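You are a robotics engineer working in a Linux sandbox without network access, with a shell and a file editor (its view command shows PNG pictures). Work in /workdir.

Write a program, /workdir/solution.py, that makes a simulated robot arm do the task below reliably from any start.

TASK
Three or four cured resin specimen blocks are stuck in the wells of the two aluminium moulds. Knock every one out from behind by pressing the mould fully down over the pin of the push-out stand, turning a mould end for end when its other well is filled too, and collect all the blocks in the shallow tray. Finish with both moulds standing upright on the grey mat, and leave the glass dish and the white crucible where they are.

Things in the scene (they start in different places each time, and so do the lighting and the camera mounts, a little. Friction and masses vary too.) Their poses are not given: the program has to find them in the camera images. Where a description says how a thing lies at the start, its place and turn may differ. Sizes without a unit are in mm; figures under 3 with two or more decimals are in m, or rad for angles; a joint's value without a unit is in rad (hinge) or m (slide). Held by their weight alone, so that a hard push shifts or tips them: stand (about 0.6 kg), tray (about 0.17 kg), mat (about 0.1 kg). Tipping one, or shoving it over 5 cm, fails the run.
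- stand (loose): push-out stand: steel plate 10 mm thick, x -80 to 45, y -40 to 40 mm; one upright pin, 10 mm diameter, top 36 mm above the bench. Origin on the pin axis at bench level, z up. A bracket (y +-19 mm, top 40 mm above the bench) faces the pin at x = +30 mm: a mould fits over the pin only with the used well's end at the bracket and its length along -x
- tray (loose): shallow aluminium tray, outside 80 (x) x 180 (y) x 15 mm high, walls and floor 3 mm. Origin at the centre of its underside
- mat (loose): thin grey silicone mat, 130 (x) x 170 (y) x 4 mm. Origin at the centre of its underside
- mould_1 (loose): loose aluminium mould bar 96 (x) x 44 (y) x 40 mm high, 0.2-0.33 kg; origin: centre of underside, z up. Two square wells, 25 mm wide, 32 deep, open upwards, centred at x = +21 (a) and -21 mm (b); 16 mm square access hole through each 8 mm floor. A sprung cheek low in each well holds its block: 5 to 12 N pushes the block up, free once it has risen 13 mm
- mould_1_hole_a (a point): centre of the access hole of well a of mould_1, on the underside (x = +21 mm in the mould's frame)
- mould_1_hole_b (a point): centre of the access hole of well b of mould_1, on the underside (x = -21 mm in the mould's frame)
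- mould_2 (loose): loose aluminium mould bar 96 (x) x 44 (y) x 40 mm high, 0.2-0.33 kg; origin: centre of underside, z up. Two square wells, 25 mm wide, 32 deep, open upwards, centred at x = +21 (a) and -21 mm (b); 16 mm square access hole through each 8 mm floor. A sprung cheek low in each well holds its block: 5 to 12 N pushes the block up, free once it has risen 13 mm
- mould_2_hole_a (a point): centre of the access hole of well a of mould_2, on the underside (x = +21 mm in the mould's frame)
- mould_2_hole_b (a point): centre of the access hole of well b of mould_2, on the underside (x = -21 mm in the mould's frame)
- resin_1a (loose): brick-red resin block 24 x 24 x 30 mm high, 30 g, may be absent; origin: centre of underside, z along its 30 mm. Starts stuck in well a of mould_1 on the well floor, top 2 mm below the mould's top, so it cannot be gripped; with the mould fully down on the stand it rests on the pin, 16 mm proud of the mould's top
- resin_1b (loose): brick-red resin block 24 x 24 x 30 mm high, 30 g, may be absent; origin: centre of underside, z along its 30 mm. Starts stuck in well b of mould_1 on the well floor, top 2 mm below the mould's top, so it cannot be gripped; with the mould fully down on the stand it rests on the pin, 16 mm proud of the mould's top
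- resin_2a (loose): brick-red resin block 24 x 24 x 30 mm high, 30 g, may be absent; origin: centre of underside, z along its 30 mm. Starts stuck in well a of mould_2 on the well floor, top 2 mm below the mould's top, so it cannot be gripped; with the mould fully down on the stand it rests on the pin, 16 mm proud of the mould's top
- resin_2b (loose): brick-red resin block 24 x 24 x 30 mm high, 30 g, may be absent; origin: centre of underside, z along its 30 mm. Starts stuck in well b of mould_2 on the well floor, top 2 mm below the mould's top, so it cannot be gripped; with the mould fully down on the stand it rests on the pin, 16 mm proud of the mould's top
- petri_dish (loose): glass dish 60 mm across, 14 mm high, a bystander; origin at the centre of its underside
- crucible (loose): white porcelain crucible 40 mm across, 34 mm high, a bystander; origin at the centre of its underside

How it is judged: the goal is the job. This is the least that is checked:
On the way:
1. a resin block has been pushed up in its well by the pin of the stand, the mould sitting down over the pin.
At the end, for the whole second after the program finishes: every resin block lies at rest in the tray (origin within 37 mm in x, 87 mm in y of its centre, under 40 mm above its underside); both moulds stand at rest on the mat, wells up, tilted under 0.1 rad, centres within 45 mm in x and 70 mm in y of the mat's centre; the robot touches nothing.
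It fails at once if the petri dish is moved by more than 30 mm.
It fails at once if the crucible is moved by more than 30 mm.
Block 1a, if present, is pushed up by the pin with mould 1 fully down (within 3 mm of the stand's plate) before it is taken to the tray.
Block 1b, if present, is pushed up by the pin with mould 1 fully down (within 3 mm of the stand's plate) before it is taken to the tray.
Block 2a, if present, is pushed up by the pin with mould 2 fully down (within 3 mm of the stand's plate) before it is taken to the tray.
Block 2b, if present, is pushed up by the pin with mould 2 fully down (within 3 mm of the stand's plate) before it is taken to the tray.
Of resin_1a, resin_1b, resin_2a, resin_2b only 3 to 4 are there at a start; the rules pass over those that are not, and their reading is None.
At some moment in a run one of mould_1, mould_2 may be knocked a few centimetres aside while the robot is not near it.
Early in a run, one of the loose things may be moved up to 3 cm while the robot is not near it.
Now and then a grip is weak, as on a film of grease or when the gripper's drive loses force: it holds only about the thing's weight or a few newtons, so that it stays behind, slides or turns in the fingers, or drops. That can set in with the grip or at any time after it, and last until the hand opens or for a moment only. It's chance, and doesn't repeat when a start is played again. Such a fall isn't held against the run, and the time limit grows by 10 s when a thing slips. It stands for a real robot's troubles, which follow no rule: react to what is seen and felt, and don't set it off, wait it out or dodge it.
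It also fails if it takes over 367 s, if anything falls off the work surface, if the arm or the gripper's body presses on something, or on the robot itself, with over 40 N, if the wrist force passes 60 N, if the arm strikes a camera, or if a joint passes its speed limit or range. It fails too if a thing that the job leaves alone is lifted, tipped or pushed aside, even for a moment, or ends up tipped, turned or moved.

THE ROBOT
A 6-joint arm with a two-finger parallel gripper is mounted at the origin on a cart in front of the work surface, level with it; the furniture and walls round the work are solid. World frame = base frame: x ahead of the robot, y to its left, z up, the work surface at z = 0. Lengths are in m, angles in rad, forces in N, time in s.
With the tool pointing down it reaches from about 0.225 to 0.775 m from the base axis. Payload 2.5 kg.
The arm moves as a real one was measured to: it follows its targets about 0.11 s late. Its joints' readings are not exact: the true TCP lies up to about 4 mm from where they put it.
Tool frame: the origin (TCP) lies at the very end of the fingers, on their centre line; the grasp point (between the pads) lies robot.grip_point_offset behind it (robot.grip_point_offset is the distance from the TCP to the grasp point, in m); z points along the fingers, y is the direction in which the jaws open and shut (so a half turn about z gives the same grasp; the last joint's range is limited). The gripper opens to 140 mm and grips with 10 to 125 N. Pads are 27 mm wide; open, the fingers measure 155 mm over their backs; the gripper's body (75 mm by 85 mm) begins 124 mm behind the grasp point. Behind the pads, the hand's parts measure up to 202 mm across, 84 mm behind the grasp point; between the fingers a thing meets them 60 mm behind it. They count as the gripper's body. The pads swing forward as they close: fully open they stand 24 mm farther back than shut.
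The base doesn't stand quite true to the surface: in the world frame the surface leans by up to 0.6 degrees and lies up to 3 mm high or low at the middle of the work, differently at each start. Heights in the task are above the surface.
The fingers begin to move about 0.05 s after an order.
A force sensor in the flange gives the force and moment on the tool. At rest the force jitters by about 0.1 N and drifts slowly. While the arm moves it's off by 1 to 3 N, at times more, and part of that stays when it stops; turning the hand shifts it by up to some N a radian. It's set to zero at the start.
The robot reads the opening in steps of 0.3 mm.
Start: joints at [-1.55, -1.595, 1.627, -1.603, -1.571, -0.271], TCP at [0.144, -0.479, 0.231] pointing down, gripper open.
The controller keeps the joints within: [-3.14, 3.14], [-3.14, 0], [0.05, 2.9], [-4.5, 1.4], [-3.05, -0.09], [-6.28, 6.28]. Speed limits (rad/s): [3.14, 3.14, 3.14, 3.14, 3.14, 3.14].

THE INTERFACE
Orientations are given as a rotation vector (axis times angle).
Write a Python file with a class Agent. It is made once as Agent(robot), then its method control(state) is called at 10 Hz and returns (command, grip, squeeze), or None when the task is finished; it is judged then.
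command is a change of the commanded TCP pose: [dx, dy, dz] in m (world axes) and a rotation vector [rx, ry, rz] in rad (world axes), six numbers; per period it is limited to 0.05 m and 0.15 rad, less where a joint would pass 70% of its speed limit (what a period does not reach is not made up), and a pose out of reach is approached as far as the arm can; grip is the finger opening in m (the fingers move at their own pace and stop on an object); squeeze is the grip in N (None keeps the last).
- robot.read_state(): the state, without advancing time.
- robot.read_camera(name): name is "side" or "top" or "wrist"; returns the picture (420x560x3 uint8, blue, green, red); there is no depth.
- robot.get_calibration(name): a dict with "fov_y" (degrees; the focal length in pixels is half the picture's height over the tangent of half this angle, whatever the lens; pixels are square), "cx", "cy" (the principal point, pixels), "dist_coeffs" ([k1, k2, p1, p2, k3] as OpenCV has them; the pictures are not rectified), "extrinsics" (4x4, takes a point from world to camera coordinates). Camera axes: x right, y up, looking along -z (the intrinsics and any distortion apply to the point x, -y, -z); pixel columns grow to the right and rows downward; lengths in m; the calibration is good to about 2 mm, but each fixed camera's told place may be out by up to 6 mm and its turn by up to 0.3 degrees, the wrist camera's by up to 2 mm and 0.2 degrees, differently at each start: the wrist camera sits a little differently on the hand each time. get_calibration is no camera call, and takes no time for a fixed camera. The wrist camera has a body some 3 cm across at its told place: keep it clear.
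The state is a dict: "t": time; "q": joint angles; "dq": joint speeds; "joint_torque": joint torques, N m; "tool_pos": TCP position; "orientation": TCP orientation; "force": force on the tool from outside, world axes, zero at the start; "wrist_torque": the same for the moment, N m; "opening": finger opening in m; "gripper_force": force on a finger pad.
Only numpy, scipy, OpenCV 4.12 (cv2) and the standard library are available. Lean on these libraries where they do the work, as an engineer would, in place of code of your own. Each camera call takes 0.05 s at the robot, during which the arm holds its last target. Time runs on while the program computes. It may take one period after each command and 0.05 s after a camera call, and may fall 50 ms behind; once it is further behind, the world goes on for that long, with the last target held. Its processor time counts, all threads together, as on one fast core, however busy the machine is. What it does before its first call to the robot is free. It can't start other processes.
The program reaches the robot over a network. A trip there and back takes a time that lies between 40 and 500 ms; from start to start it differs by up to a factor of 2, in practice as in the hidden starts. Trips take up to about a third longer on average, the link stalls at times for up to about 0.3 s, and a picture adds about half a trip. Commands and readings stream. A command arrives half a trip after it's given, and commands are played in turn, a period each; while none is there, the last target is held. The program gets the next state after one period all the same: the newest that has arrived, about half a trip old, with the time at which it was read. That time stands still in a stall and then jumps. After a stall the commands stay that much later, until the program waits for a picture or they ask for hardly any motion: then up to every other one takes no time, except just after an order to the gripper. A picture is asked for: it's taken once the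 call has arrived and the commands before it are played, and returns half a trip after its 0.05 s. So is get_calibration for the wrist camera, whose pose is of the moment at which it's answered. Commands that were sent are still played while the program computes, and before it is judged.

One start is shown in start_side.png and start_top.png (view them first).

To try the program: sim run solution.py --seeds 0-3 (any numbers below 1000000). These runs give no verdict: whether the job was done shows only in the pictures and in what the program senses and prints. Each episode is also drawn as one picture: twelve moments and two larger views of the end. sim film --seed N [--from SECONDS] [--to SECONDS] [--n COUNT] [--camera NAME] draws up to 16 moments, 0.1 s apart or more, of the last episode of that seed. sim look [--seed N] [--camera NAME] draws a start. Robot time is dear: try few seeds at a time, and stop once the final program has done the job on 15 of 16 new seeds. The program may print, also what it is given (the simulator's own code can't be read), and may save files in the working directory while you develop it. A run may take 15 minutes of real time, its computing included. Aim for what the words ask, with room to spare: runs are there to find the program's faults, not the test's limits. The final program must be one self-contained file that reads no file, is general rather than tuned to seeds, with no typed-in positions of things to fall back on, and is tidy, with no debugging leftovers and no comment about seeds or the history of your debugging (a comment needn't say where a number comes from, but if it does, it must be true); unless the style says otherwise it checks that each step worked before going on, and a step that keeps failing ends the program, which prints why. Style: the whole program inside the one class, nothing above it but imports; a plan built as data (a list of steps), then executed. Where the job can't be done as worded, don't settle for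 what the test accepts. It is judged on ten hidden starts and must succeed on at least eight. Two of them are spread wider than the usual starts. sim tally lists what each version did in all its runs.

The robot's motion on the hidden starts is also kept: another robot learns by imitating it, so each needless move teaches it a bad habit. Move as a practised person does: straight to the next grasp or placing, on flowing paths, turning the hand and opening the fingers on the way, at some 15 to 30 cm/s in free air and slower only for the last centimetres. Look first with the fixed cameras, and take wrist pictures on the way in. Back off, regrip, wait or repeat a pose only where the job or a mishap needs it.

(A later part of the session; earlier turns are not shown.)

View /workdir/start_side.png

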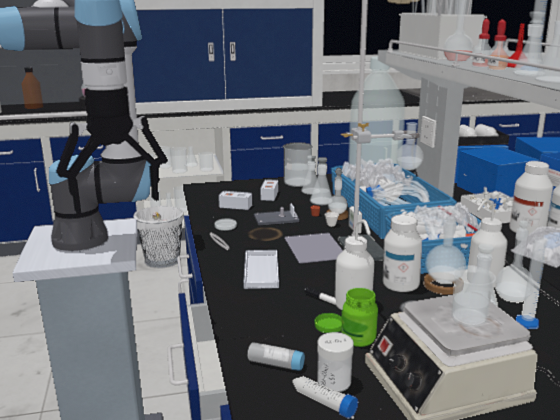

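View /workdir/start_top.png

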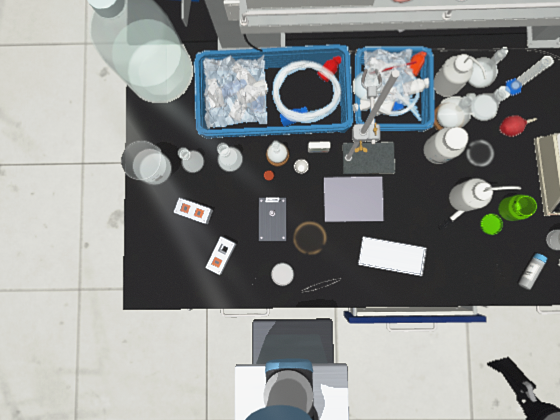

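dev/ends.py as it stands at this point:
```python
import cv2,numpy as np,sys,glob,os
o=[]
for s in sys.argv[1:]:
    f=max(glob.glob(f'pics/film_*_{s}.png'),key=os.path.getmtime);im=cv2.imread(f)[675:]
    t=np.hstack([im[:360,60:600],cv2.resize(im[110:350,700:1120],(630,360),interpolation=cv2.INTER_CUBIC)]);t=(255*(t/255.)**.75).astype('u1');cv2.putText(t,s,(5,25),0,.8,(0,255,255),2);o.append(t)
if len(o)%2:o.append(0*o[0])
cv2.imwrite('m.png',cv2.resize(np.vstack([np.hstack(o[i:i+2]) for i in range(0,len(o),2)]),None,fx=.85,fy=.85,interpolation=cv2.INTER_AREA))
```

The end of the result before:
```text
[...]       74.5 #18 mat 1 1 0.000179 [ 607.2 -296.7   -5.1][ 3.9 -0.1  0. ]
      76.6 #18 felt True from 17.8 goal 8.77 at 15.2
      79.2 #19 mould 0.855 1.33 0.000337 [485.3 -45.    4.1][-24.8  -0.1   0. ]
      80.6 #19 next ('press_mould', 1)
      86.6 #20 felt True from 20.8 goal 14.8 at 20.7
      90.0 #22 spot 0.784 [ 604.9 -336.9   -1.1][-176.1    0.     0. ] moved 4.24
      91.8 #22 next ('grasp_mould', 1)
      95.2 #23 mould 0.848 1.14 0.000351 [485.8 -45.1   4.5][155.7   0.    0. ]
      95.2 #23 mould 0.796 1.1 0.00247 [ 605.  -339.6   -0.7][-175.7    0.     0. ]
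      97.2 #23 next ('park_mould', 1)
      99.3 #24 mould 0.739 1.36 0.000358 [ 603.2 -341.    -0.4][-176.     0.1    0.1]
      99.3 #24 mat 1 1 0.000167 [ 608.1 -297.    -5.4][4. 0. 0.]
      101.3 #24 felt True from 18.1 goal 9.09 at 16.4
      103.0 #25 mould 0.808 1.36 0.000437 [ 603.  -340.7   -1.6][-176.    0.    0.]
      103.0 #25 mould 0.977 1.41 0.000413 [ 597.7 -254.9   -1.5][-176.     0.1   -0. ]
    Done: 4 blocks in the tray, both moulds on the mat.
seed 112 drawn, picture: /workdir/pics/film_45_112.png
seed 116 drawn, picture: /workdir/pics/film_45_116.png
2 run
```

```bash
cd /workdir && cp solution.py dev/sol_v17.py; sim run solution.py --seeds 120-125 2>&1 | grep -v drawn; python3 dev/ends.py 120 121 122 123 124 125
```

View /workdir/m.png

```text
seed 120: ran (70.06 s, 3.25 s of it while the program computed)
  peaks (forces smoothed over 0.04 s; joint_speed as a share of its limit): {'wrist_N': 28.54, 'joint_speed': 0.52}
  printed:
    Done: 3 blocks in the tray, both moulds on the mat.
seed 121: ran (84.8 s, 2.48 s of it while the program computed)
  peaks (forces smoothed over 0.04 s; joint_speed as a share of its limit): {'wrist_N': 31.6, 'joint_speed': 0.49}
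  printed:
    Done: 4 blocks in the tray, both moulds on the mat.
seed 122: ran (90.83 s, 3.34 s of it while the program computed)
  peaks (forces smoothed over 0.04 s; joint_speed as a share of its limit): {'wrist_N': 28.4, 'joint_speed': 0.53}
  printed:
    65.3 s, press_mould: the mould slipped out of the fingers
    Done: 4 blocks in the tray, both moulds on the mat.
seed 123: ran (78.25 s, 2.26 s of it while the program computed)
  peaks (forces smoothed over 0.04 s; joint_speed as a share of its limit): {'wrist_N': 34.43, 'joint_speed': 0.49}
  printed:
    Done: 3 blocks in the tray, both moulds on the mat.
seed 124: ran (70.48 s, 3.4 s of it while the program computed)
  peaks (forces smoothed over 0.04 s; joint_speed as a share of its limit): {'wrist_N': 30.24, 'joint_speed': 0.51}
  printed:
    Done: 3 blocks in the tray, both moulds on the mat.
seed 125: ran (81.94 s, 2.96 s of it while the program computed)
  peaks (forces smoothed over 0.04 s; joint_speed as a share of its limit): {'wrist_N': 28.12, 'joint_speed': 0.52}
  printed:
    Done: 4 blocks in the tray, both moulds on the mat.
6 run
```

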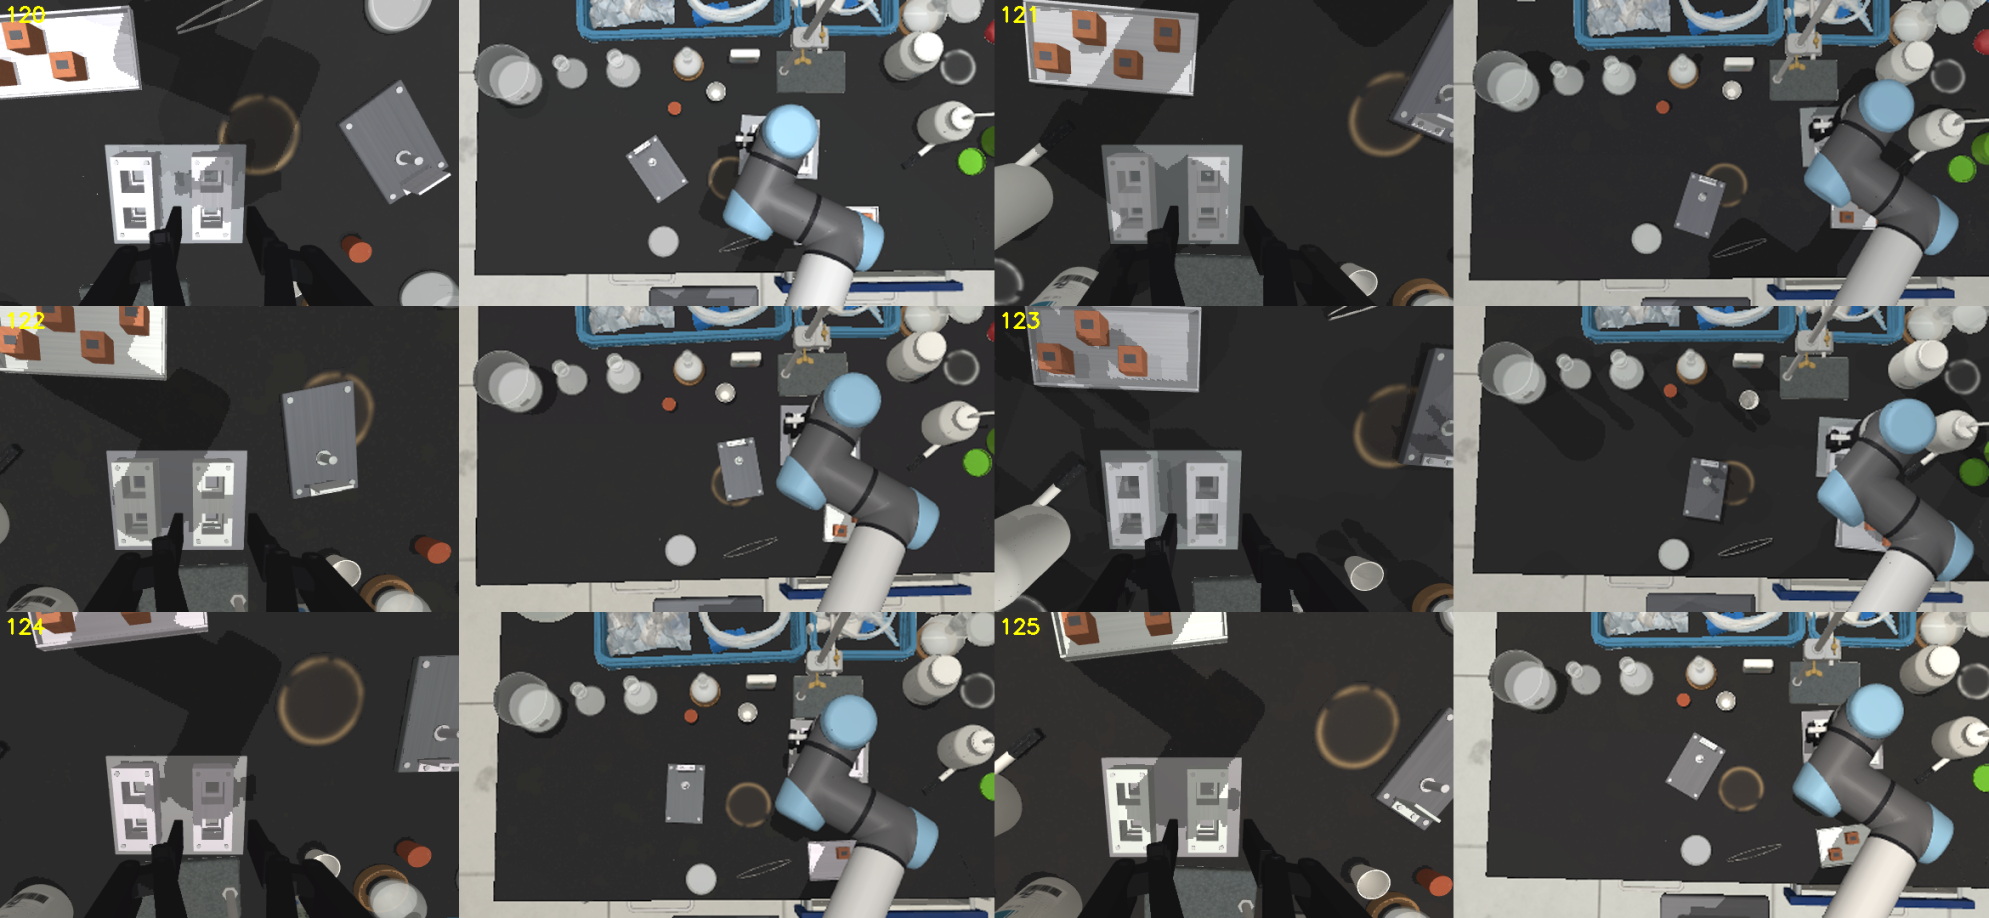

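```bash
cd /workdir && sim run solution.py --seeds 126-130 2>&1 | grep -v drawn; python3 dev/ends.py 126 127 128 129 130
```

View /workdir/m.png

```text
seed 126: ran (82.45 s, 2.35 s of it while the program computed)
  peaks (forces smoothed over 0.04 s; joint_speed as a share of its limit): {'wrist_N': 31.77, 'joint_speed': 0.48}
  printed:
    Done: 4 blocks in the tray, both moulds on the mat.
seed 127: ran (75.96 s, 2.39 s of it while the program computed)
  peaks (forces smoothed over 0.04 s; joint_speed as a share of its limit): {'wrist_N': 31.13, 'joint_speed': 0.53}
  printed:
    Done: 4 blocks in the tray, both moulds on the mat.
seed 128: ran (79.56 s, 1.71 s of it while the program computed)
  peaks (forces smoothed over 0.04 s; joint_speed as a share of its limit): {'wrist_N': 25.91, 'joint_speed': 0.47}
  printed:
    Done: 4 blocks in the tray, both moulds on the mat.
seed 129: ran (82.71 s, 2.26 s of it while the program computed)
  peaks (forces smoothed over 0.04 s; joint_speed as a share of its limit): {'wrist_N': 30.39, 'joint_speed': 0.41}
  printed:
    Done: 4 blocks in the tray, both moulds on the mat.
seed 130: ran (81.83 s, 2.69 s of it while the program computed)
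  peaks (forces smoothed over 0.04 s; joint_speed as a share of its limit): {'wrist_N': 30.35, 'joint_speed': 0.41}
  printed:
    13.7 s, store_block: the block slipped out of the fingers
    Done: 4 blocks in the tray, both moulds on the mat.
5 run
```

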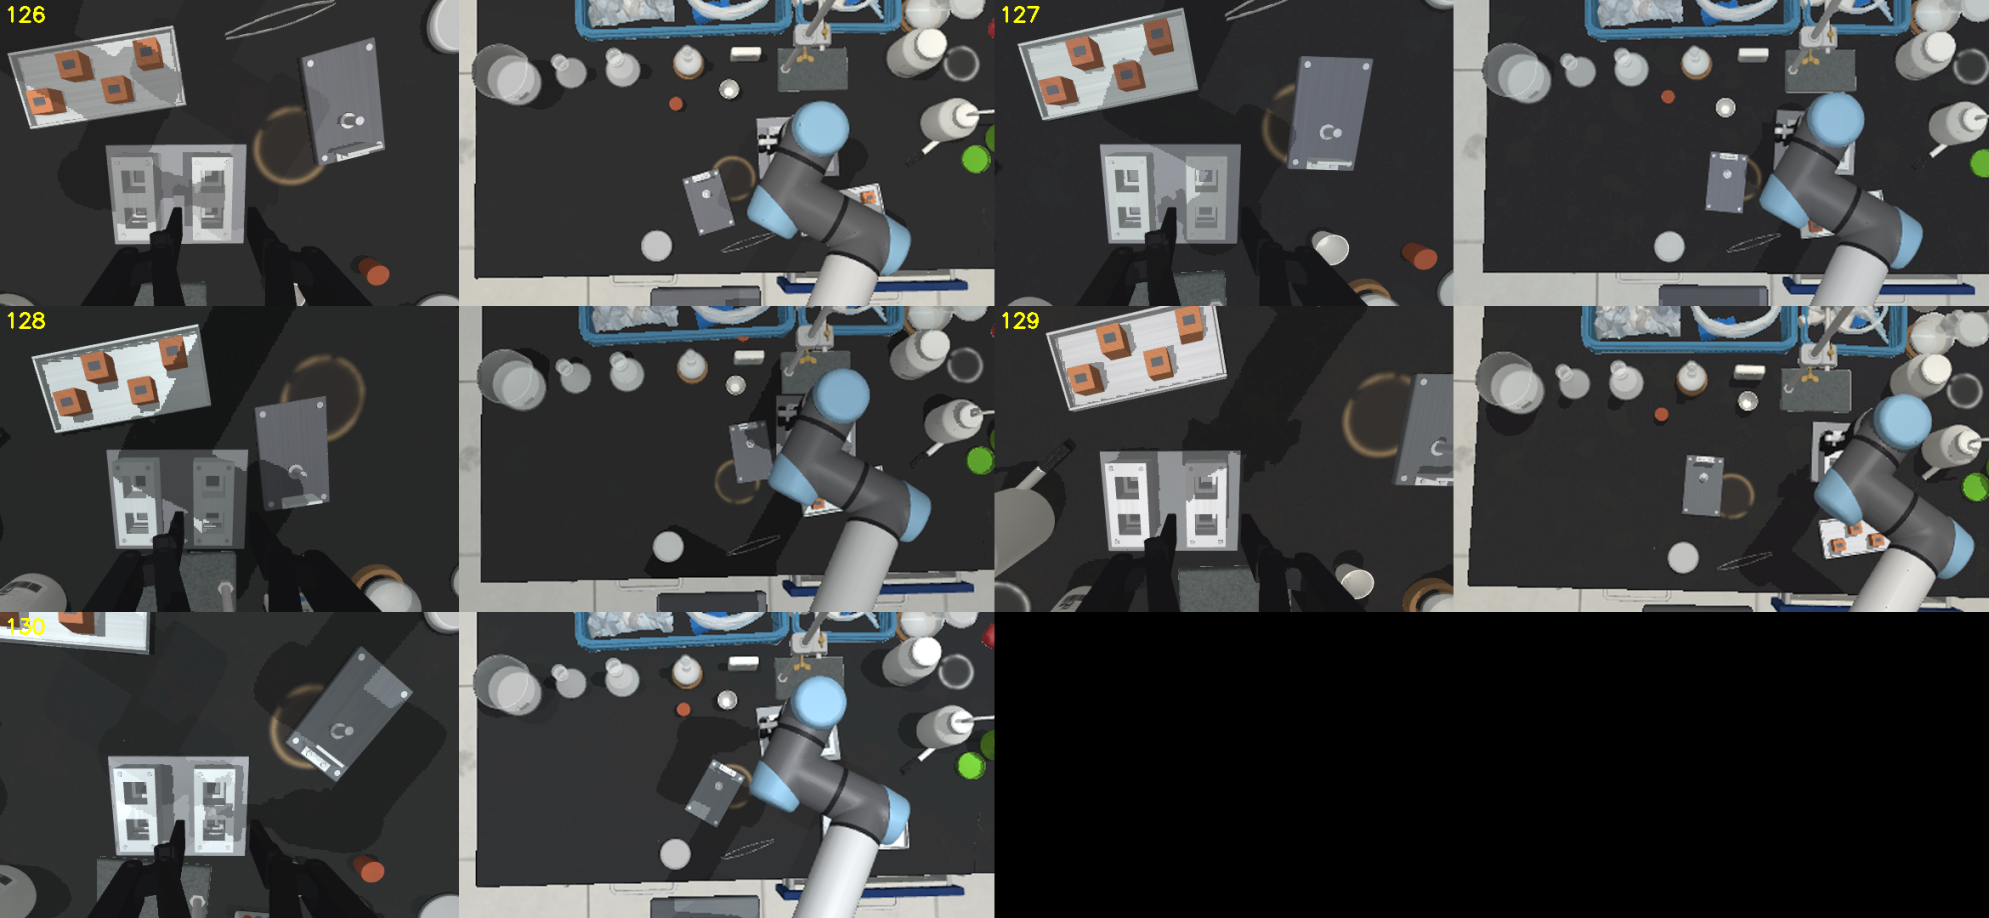

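```bash
cd /workdir && sim film --seed 128 --from 0.1 --to 79.5 --n 2 --camera top; sim run solution.py --seeds 131-135 2>&1 | grep -v drawn; python3 dev/ends.py 131 132 133 134 135; cp $(ls -t pics/part_*_128.png | head -1) m2.png
```

View /workdir/m.png

View /workdir/m2.png

```text
picture: /workdir/pics/part_36_128.png
seed 131: ran (84.56 s, 2.52 s of it while the program computed)
  peaks (forces smoothed over 0.04 s; joint_speed as a share of its limit): {'wrist_N': 44.0, 'joint_speed': 0.5}
  printed:
    Done: 4 blocks in the tray, both moulds on the mat.
seed 132: ran (72.07 s, 1.7 s of it while the program computed)
  peaks (forces smoothed over 0.04 s; joint_speed as a share of its limit): {'wrist_N': 29.38, 'joint_speed': 0.52}
  printed:
    Done: 3 blocks in the tray, both moulds on the mat.
seed 133: ran (73.75 s, 1.66 s of it while the program computed)
  peaks (forces smoothed over 0.04 s; joint_speed as a share of its limit): {'wrist_N': 29.32, 'joint_speed': 0.49}
  printed:
    Done: 4 blocks in the tray, both moulds on the mat.
seed 134: ran (95.34 s, 2.38 s of it while the program computed)
  peaks (forces smoothed over 0.04 s; joint_speed as a share of its limit): {'wrist_N': 27.35, 'joint_speed': 0.52}
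  printed:
    14.8 s, press_mould: the mould slid in the fingers
    Done: 4 blocks in the tray, both moulds on the mat.
seed 135: ran (83.09 s, 5.17 s of it while the program computed)
  peaks (forces smoothed over 0.04 s; joint_speed as a share of its limit): {'wrist_N': 28.32, 'joint_speed': 0.49}
  printed:
    58.5 s, grasp_mould: the jaws shut to 46 mm, which is not a mould's width
    Done: 3 blocks in the tray, both moulds on the mat.
5 run
```

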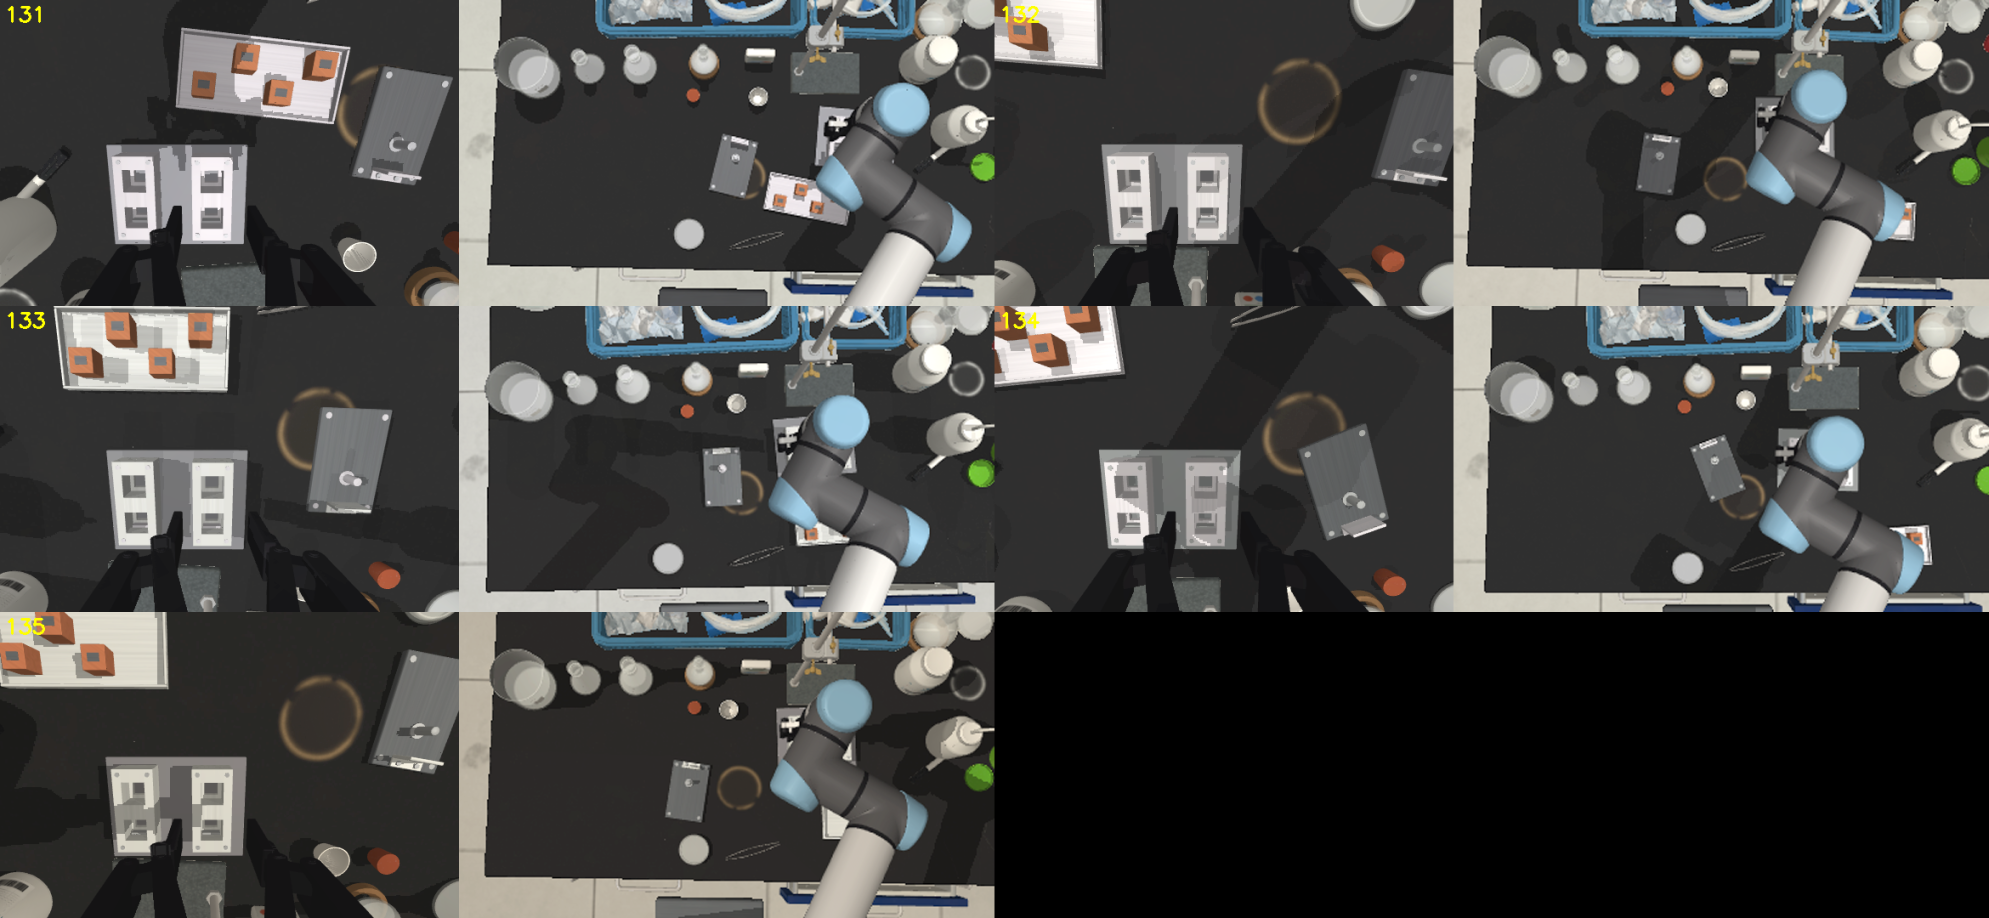

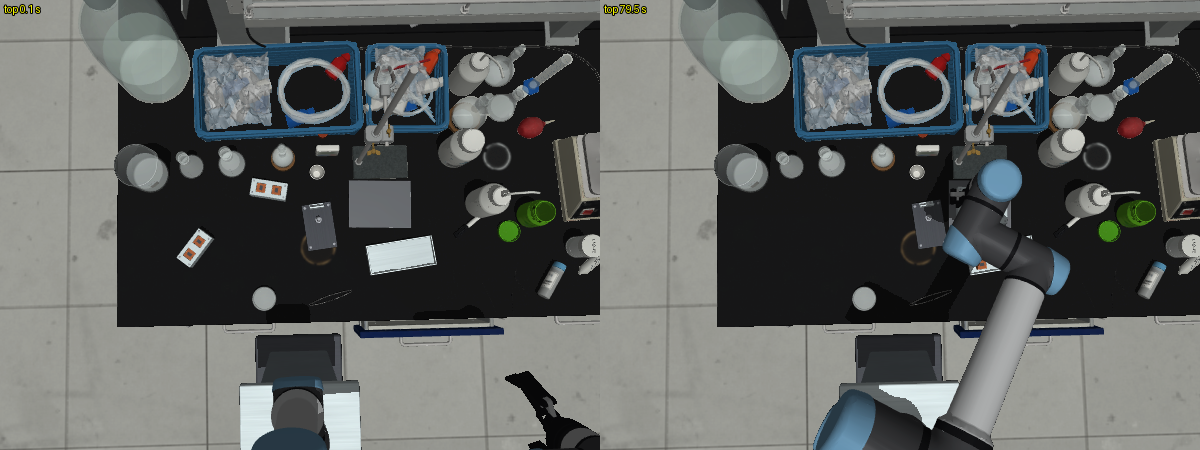

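```bash
cd /workdir && cat > dev/final_check.py <<'EOF'
import subprocess,cv2,numpy as np
ends={120:70,121:84.7,122:90.8,123:78.2,124:70.4,125:81.9,126:82.4,127:75.9,128:79.5,129:82.7,130:81.8,131:84.5,132:72,133:73.7,134:95.3,135:83}
def film(s,a,b,cam):
    return cv2.imread(subprocess.run(f'sim film --seed {s} --from {a} --to {b} --n 2 --camera {cam}',shell=True,capture_output=True,text=True).stdout.split()[-1])
o=[];p=[]
for s,t in ends.items():
    im=film(s,.1,t,'side')[:450,600:];c=cv2.resize(im[200:350,200:400],None,fx=2.4,fy=2.4,interpolation=cv2.INTER_CUBIC);cv2.putText(c,str(s),(5,22),0,.7,(0,255,255),2);o.append(c)
    im=film(s,.1,t,'top');a,b=(cv2.cvtColor(x[130:330,120:400],cv2.COLOR_BGR2GRAY) for x in(im[:450,:600],im[:450,600:]))
    c=cv2.resize(np.dstack([b,b,a]),None,fx=1.7,fy=1.7);cv2.putText(c,str(s),(5,22),0,.7,(0,255,255),2);p.append(c)
for n,l in(('m.png',o),('m2.png',p)):cv2.imwrite(n,np.vstack([np.hstack(l[i:i+4]) for i in range(0,16,4)]))
EOF
python3 dev/final_check.py; cmp solution.py dev/sol_v17.py && echo same; grep -n -i -E "seed|debug|open\(|pickle|TODO" solution.py; sim tally | tail -12; sim film --seed 135 --from 50 --to 68 --n 12 --camera wrist
```

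View /workdir/m.png

View /workdir/m2.png

```text
same
version 10, dev/p4.py: 1 runs, on seeds 0; peak wrist force 16 N, highest fall 0 mm, largest shift of a thing to be left alone 0 mm
version 11, dev/p4.py: 1 runs, on seeds 0; peak wrist force 16 N, highest fall 0 mm, largest shift of a thing to be left alone 0 mm
version 12, dev/run.py: 1 runs, on seeds 1; peak wrist force 27 N, highest fall 32 mm, largest shift of a thing to be left alone 0 mm
version 13, dev/run.py: 1 runs, on seeds 24; peak wrist force 29 N, highest fall 2 mm, largest shift of a thing to be left alone 0 mm
version 14, solution.py: 10 runs, on seeds 100-109; peak wrist force 61 N, highest fall 2 mm, largest shift of a thing to be left alone 0 mm
version 15, dev/run.py: 1 runs, on seeds 106; peak wrist force 70 N, highest fall 1 mm, largest shift of a thing to be left alone 0 mm
version 16, dev/run.py: 1 runs, on seeds 104; peak wrist force 26 N, highest fall 0 mm, largest shift of a thing to be left alone 0 mm
version 17, dev/run.py: 4 runs, on seeds 106,110-111,118; peak wrist force 36 N, highest fall 2 mm, largest shift of a thing to be left alone 0 mm
version 18, solution.py: 10 runs, on seeds 110-119; peak wrist force 46 N, highest fall 8 mm, largest shift of a thing to be left alone 0 mm
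version 19, dev/run.py: 2 runs, on seeds 116,118; peak wrist force 44 N, highest fall 1 mm, largest shift of a thing to be left alone 0 mm
version 20, dev/run.py: 2 runs, on seeds 112,116; peak wrist force 34 N, highest fall 1 mm, largest shift of a thing to be left alone 0 mm
version 21, solution.py as it stands: 16 runs, on seeds 120-135; peak wrist force 44 N, highest fall 1 mm, largest shift of a thing to be left alone 0 mm
picture: /workdir/pics/part_69_135.png
```

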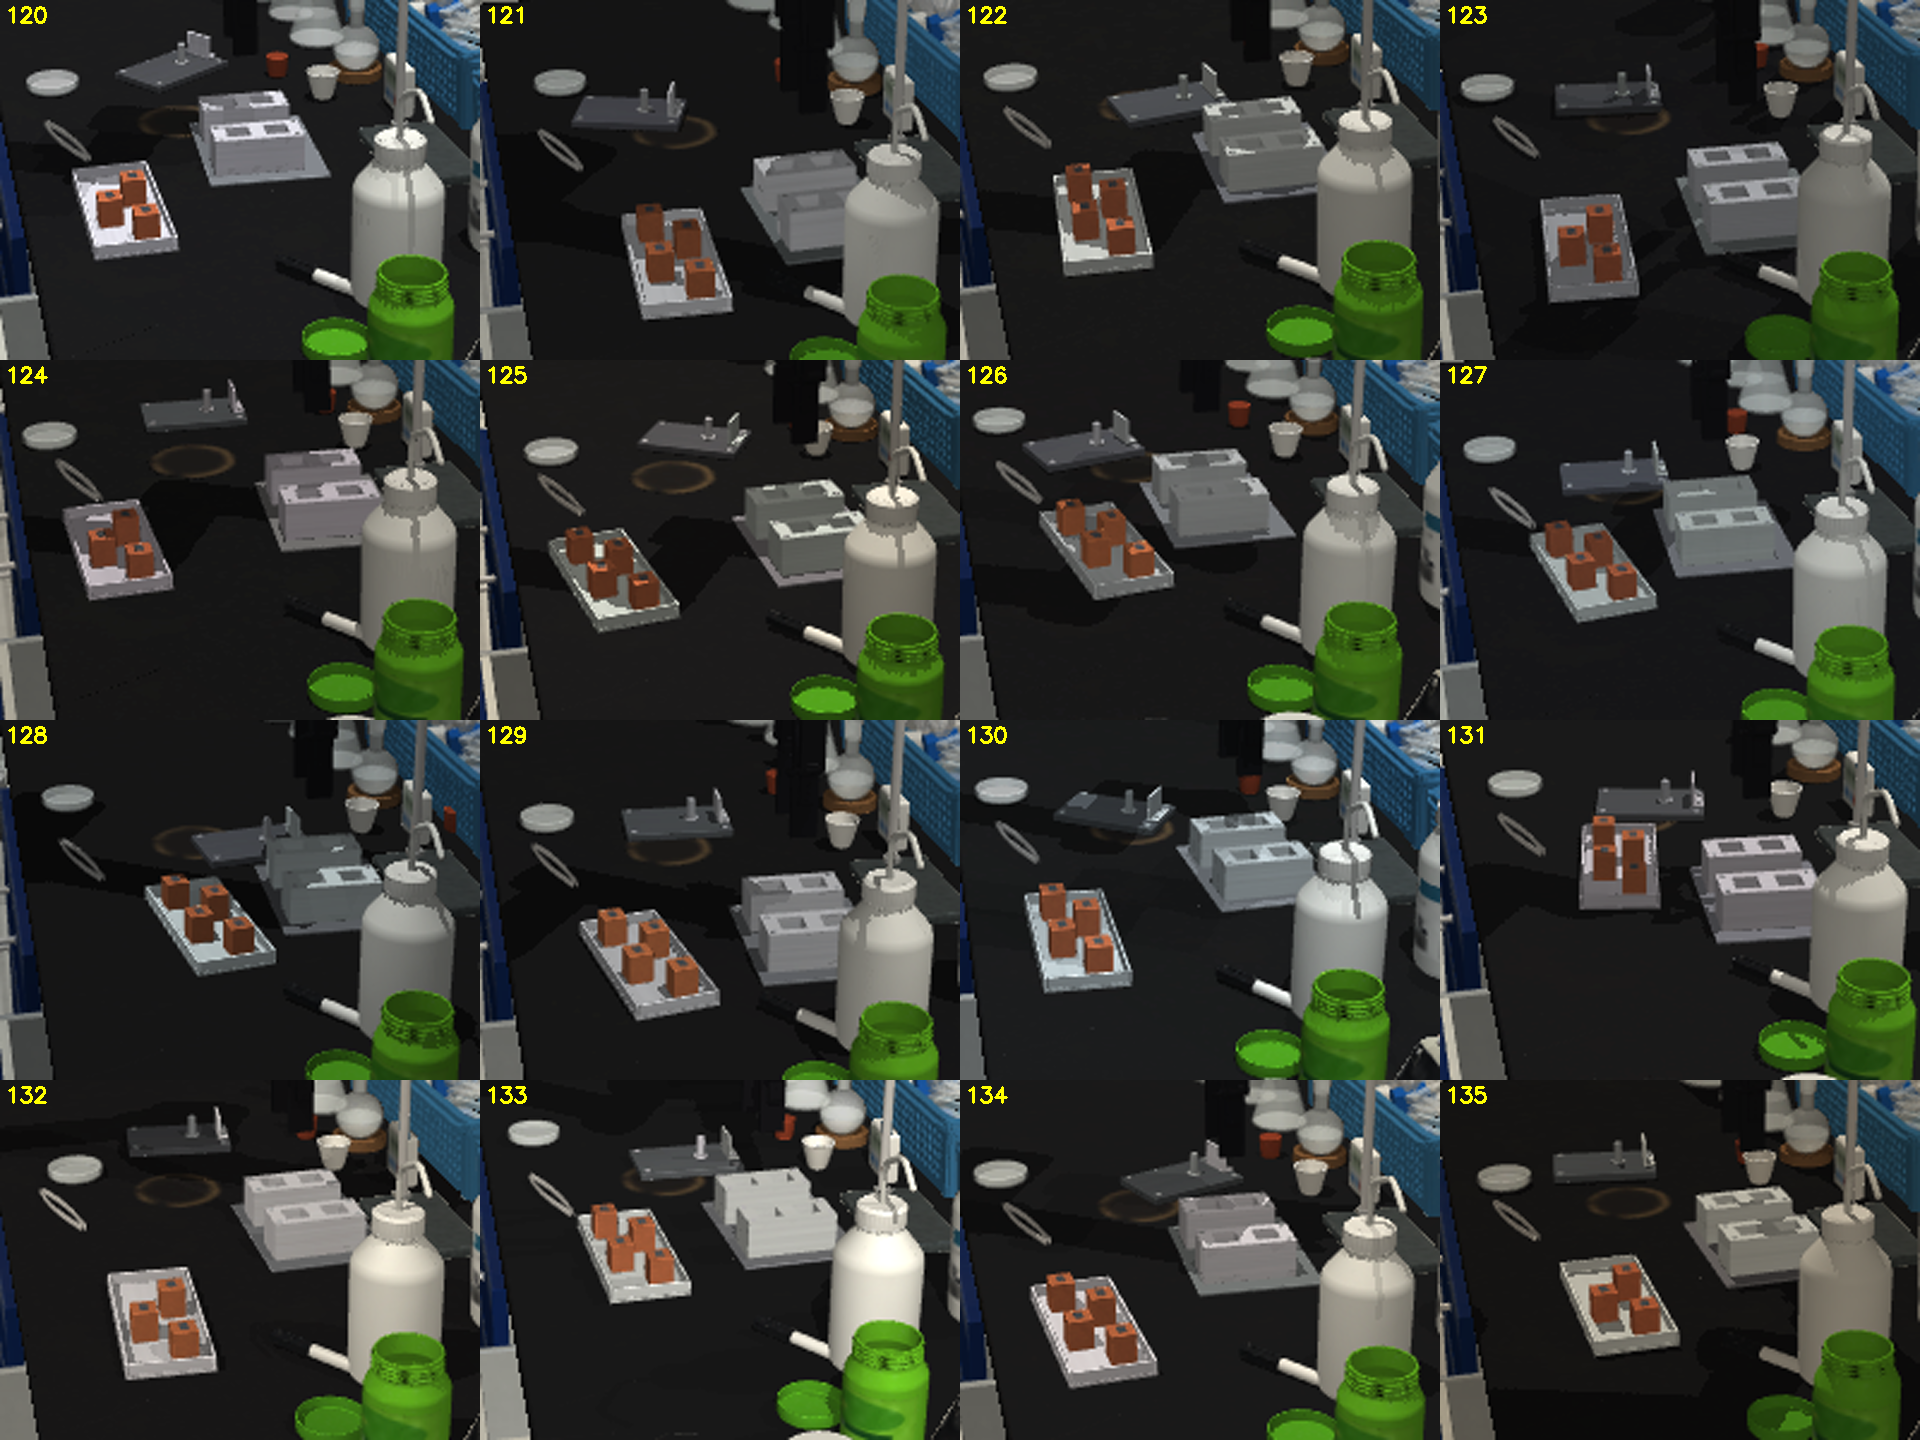

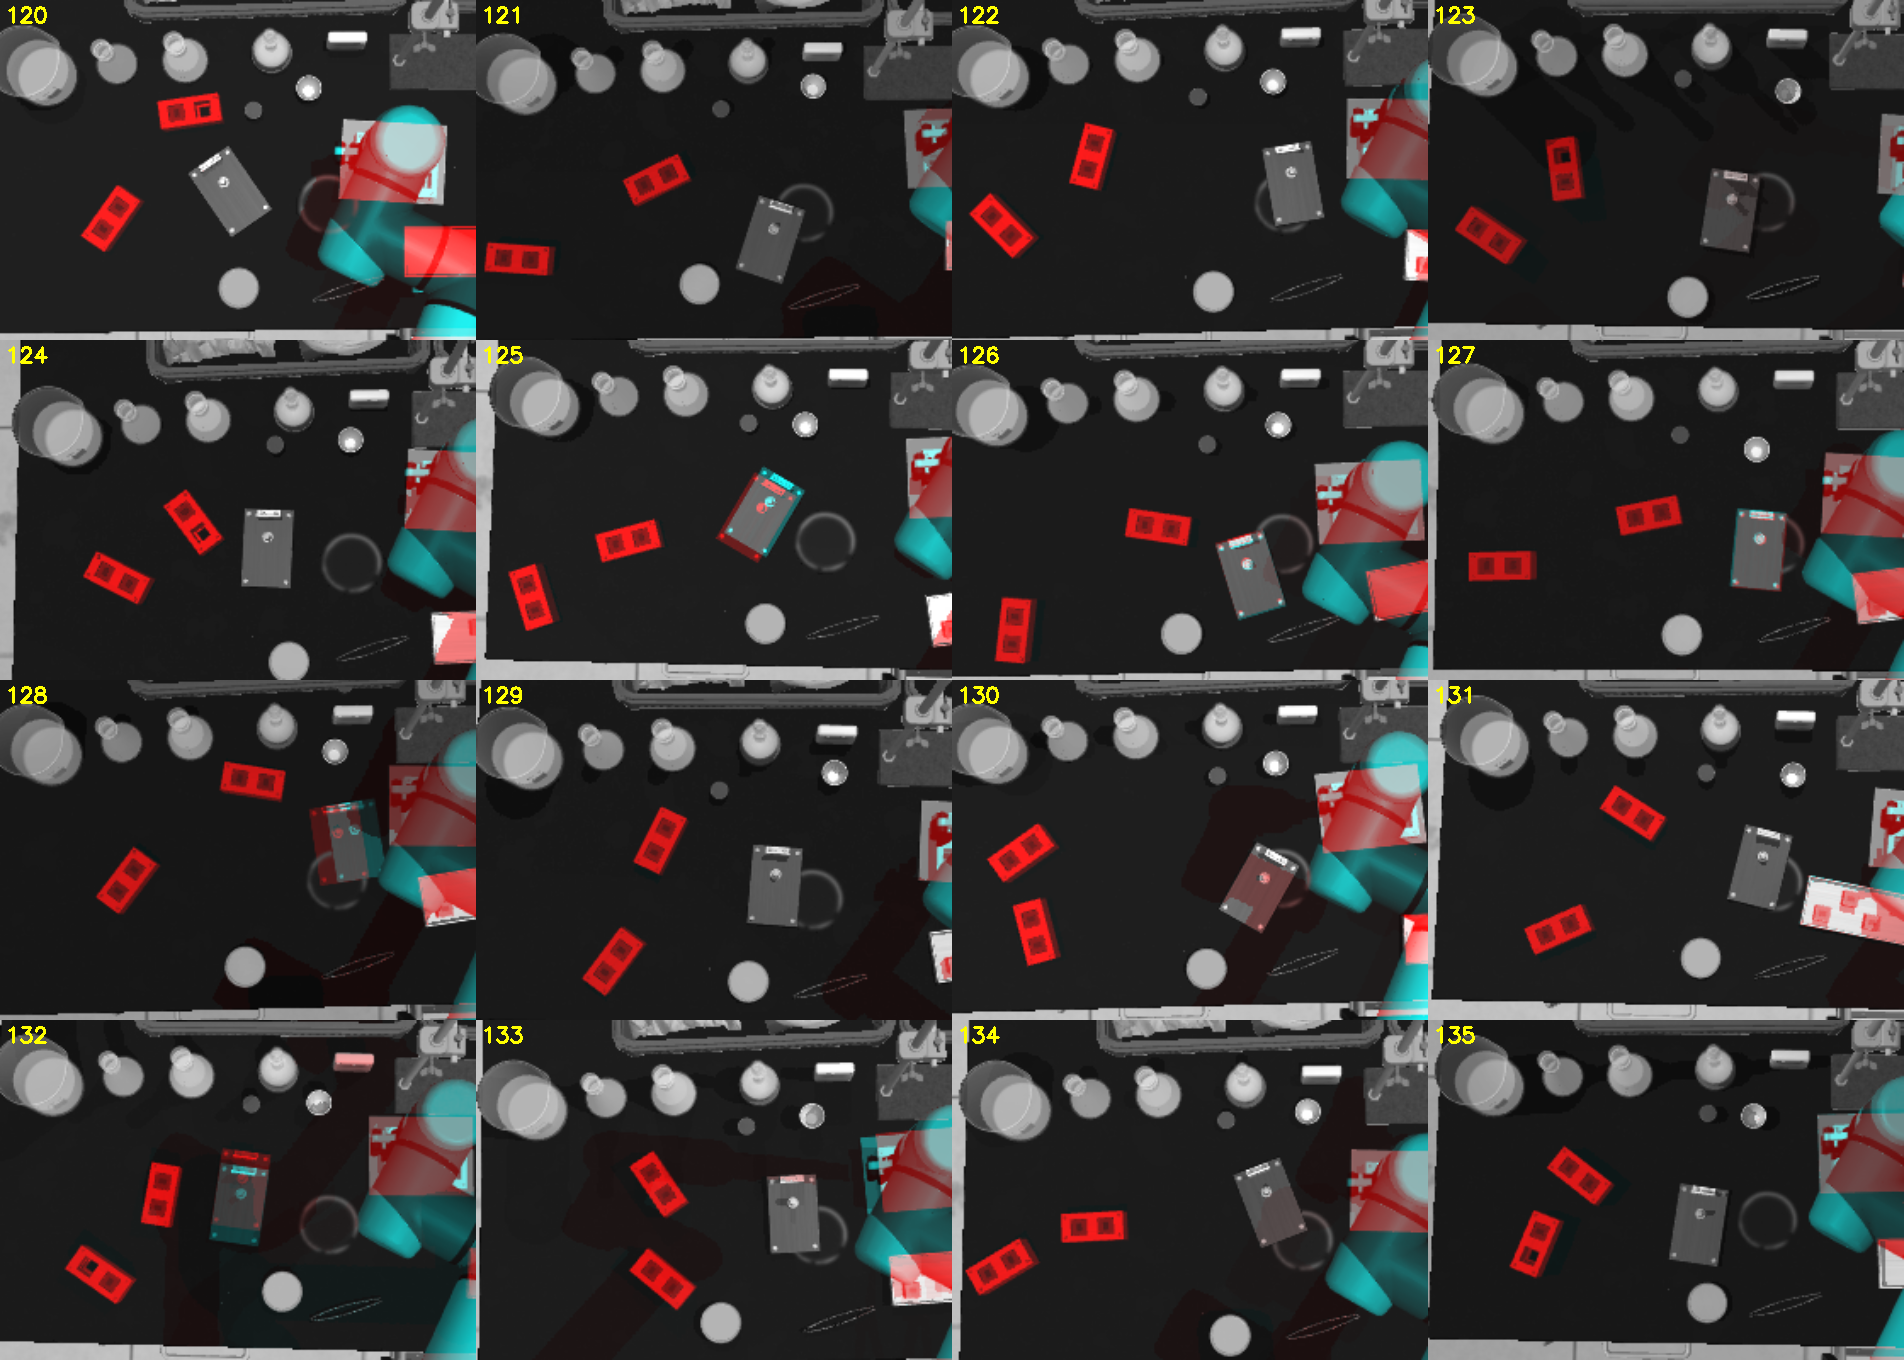

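```bash
cd /workdir && python3 - <<'EOF'
import subprocess,cv2,numpy as np
o=[]
for s in(125,128,132):
    im=cv2.imread(subprocess.run(f'sim film --seed {s} --from 0.1 --to 7.5 --n 2 --camera top',shell=True,capture_output=True,text=True).stdout.split()[-1])
    a,b=(cv2.cvtColor(x[130:330,170:400],cv2.COLOR_BGR2GRAY) for x in(im[:450,:600],im[:450,600:]))
    o.append(cv2.resize(np.dstack([b,b,a]),None,fx=2.2,fy=2.2))
cv2.imwrite('m.png',np.hstack(o))
EOF
```

View /workdir/m.png

View /workdir/pics/part_69_135.png

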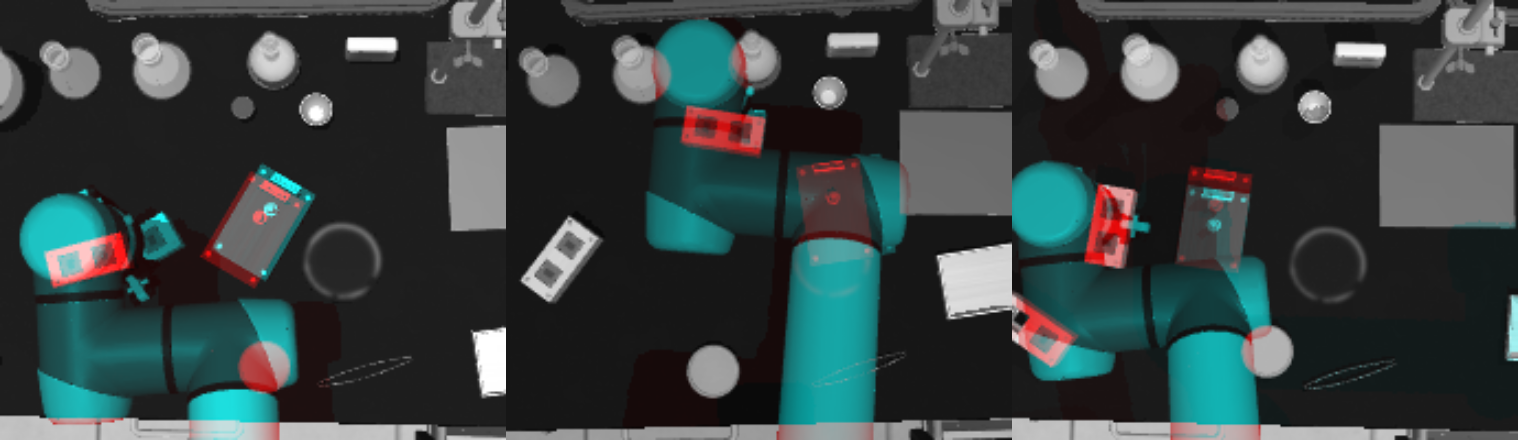

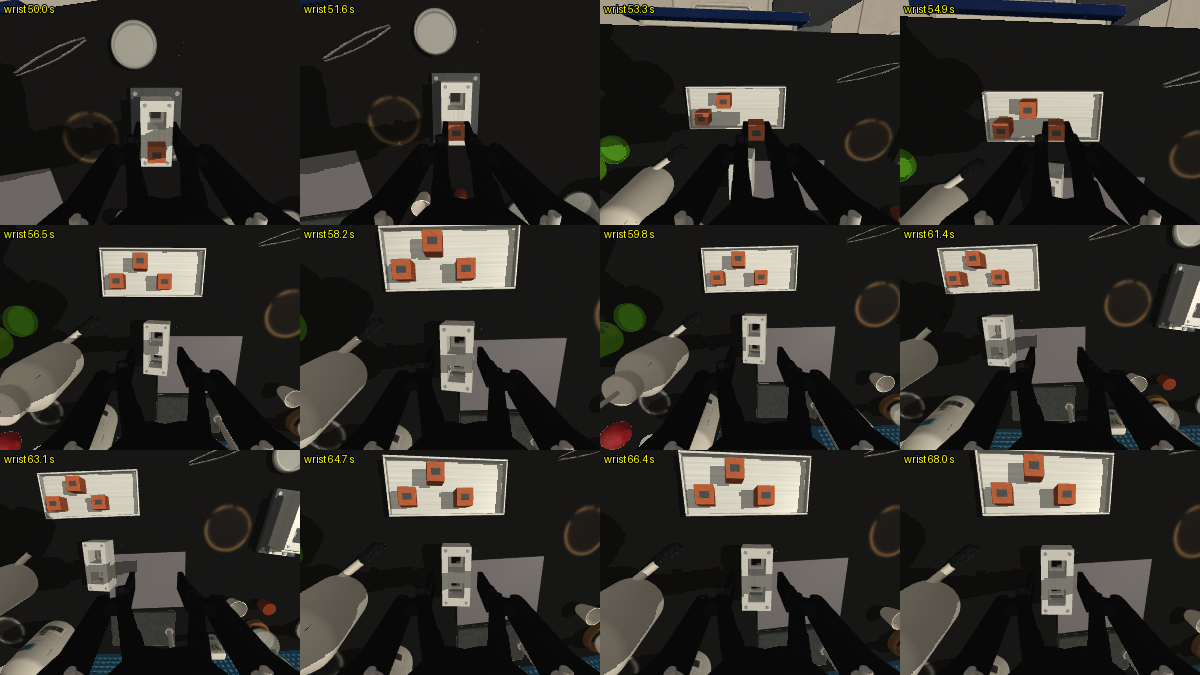

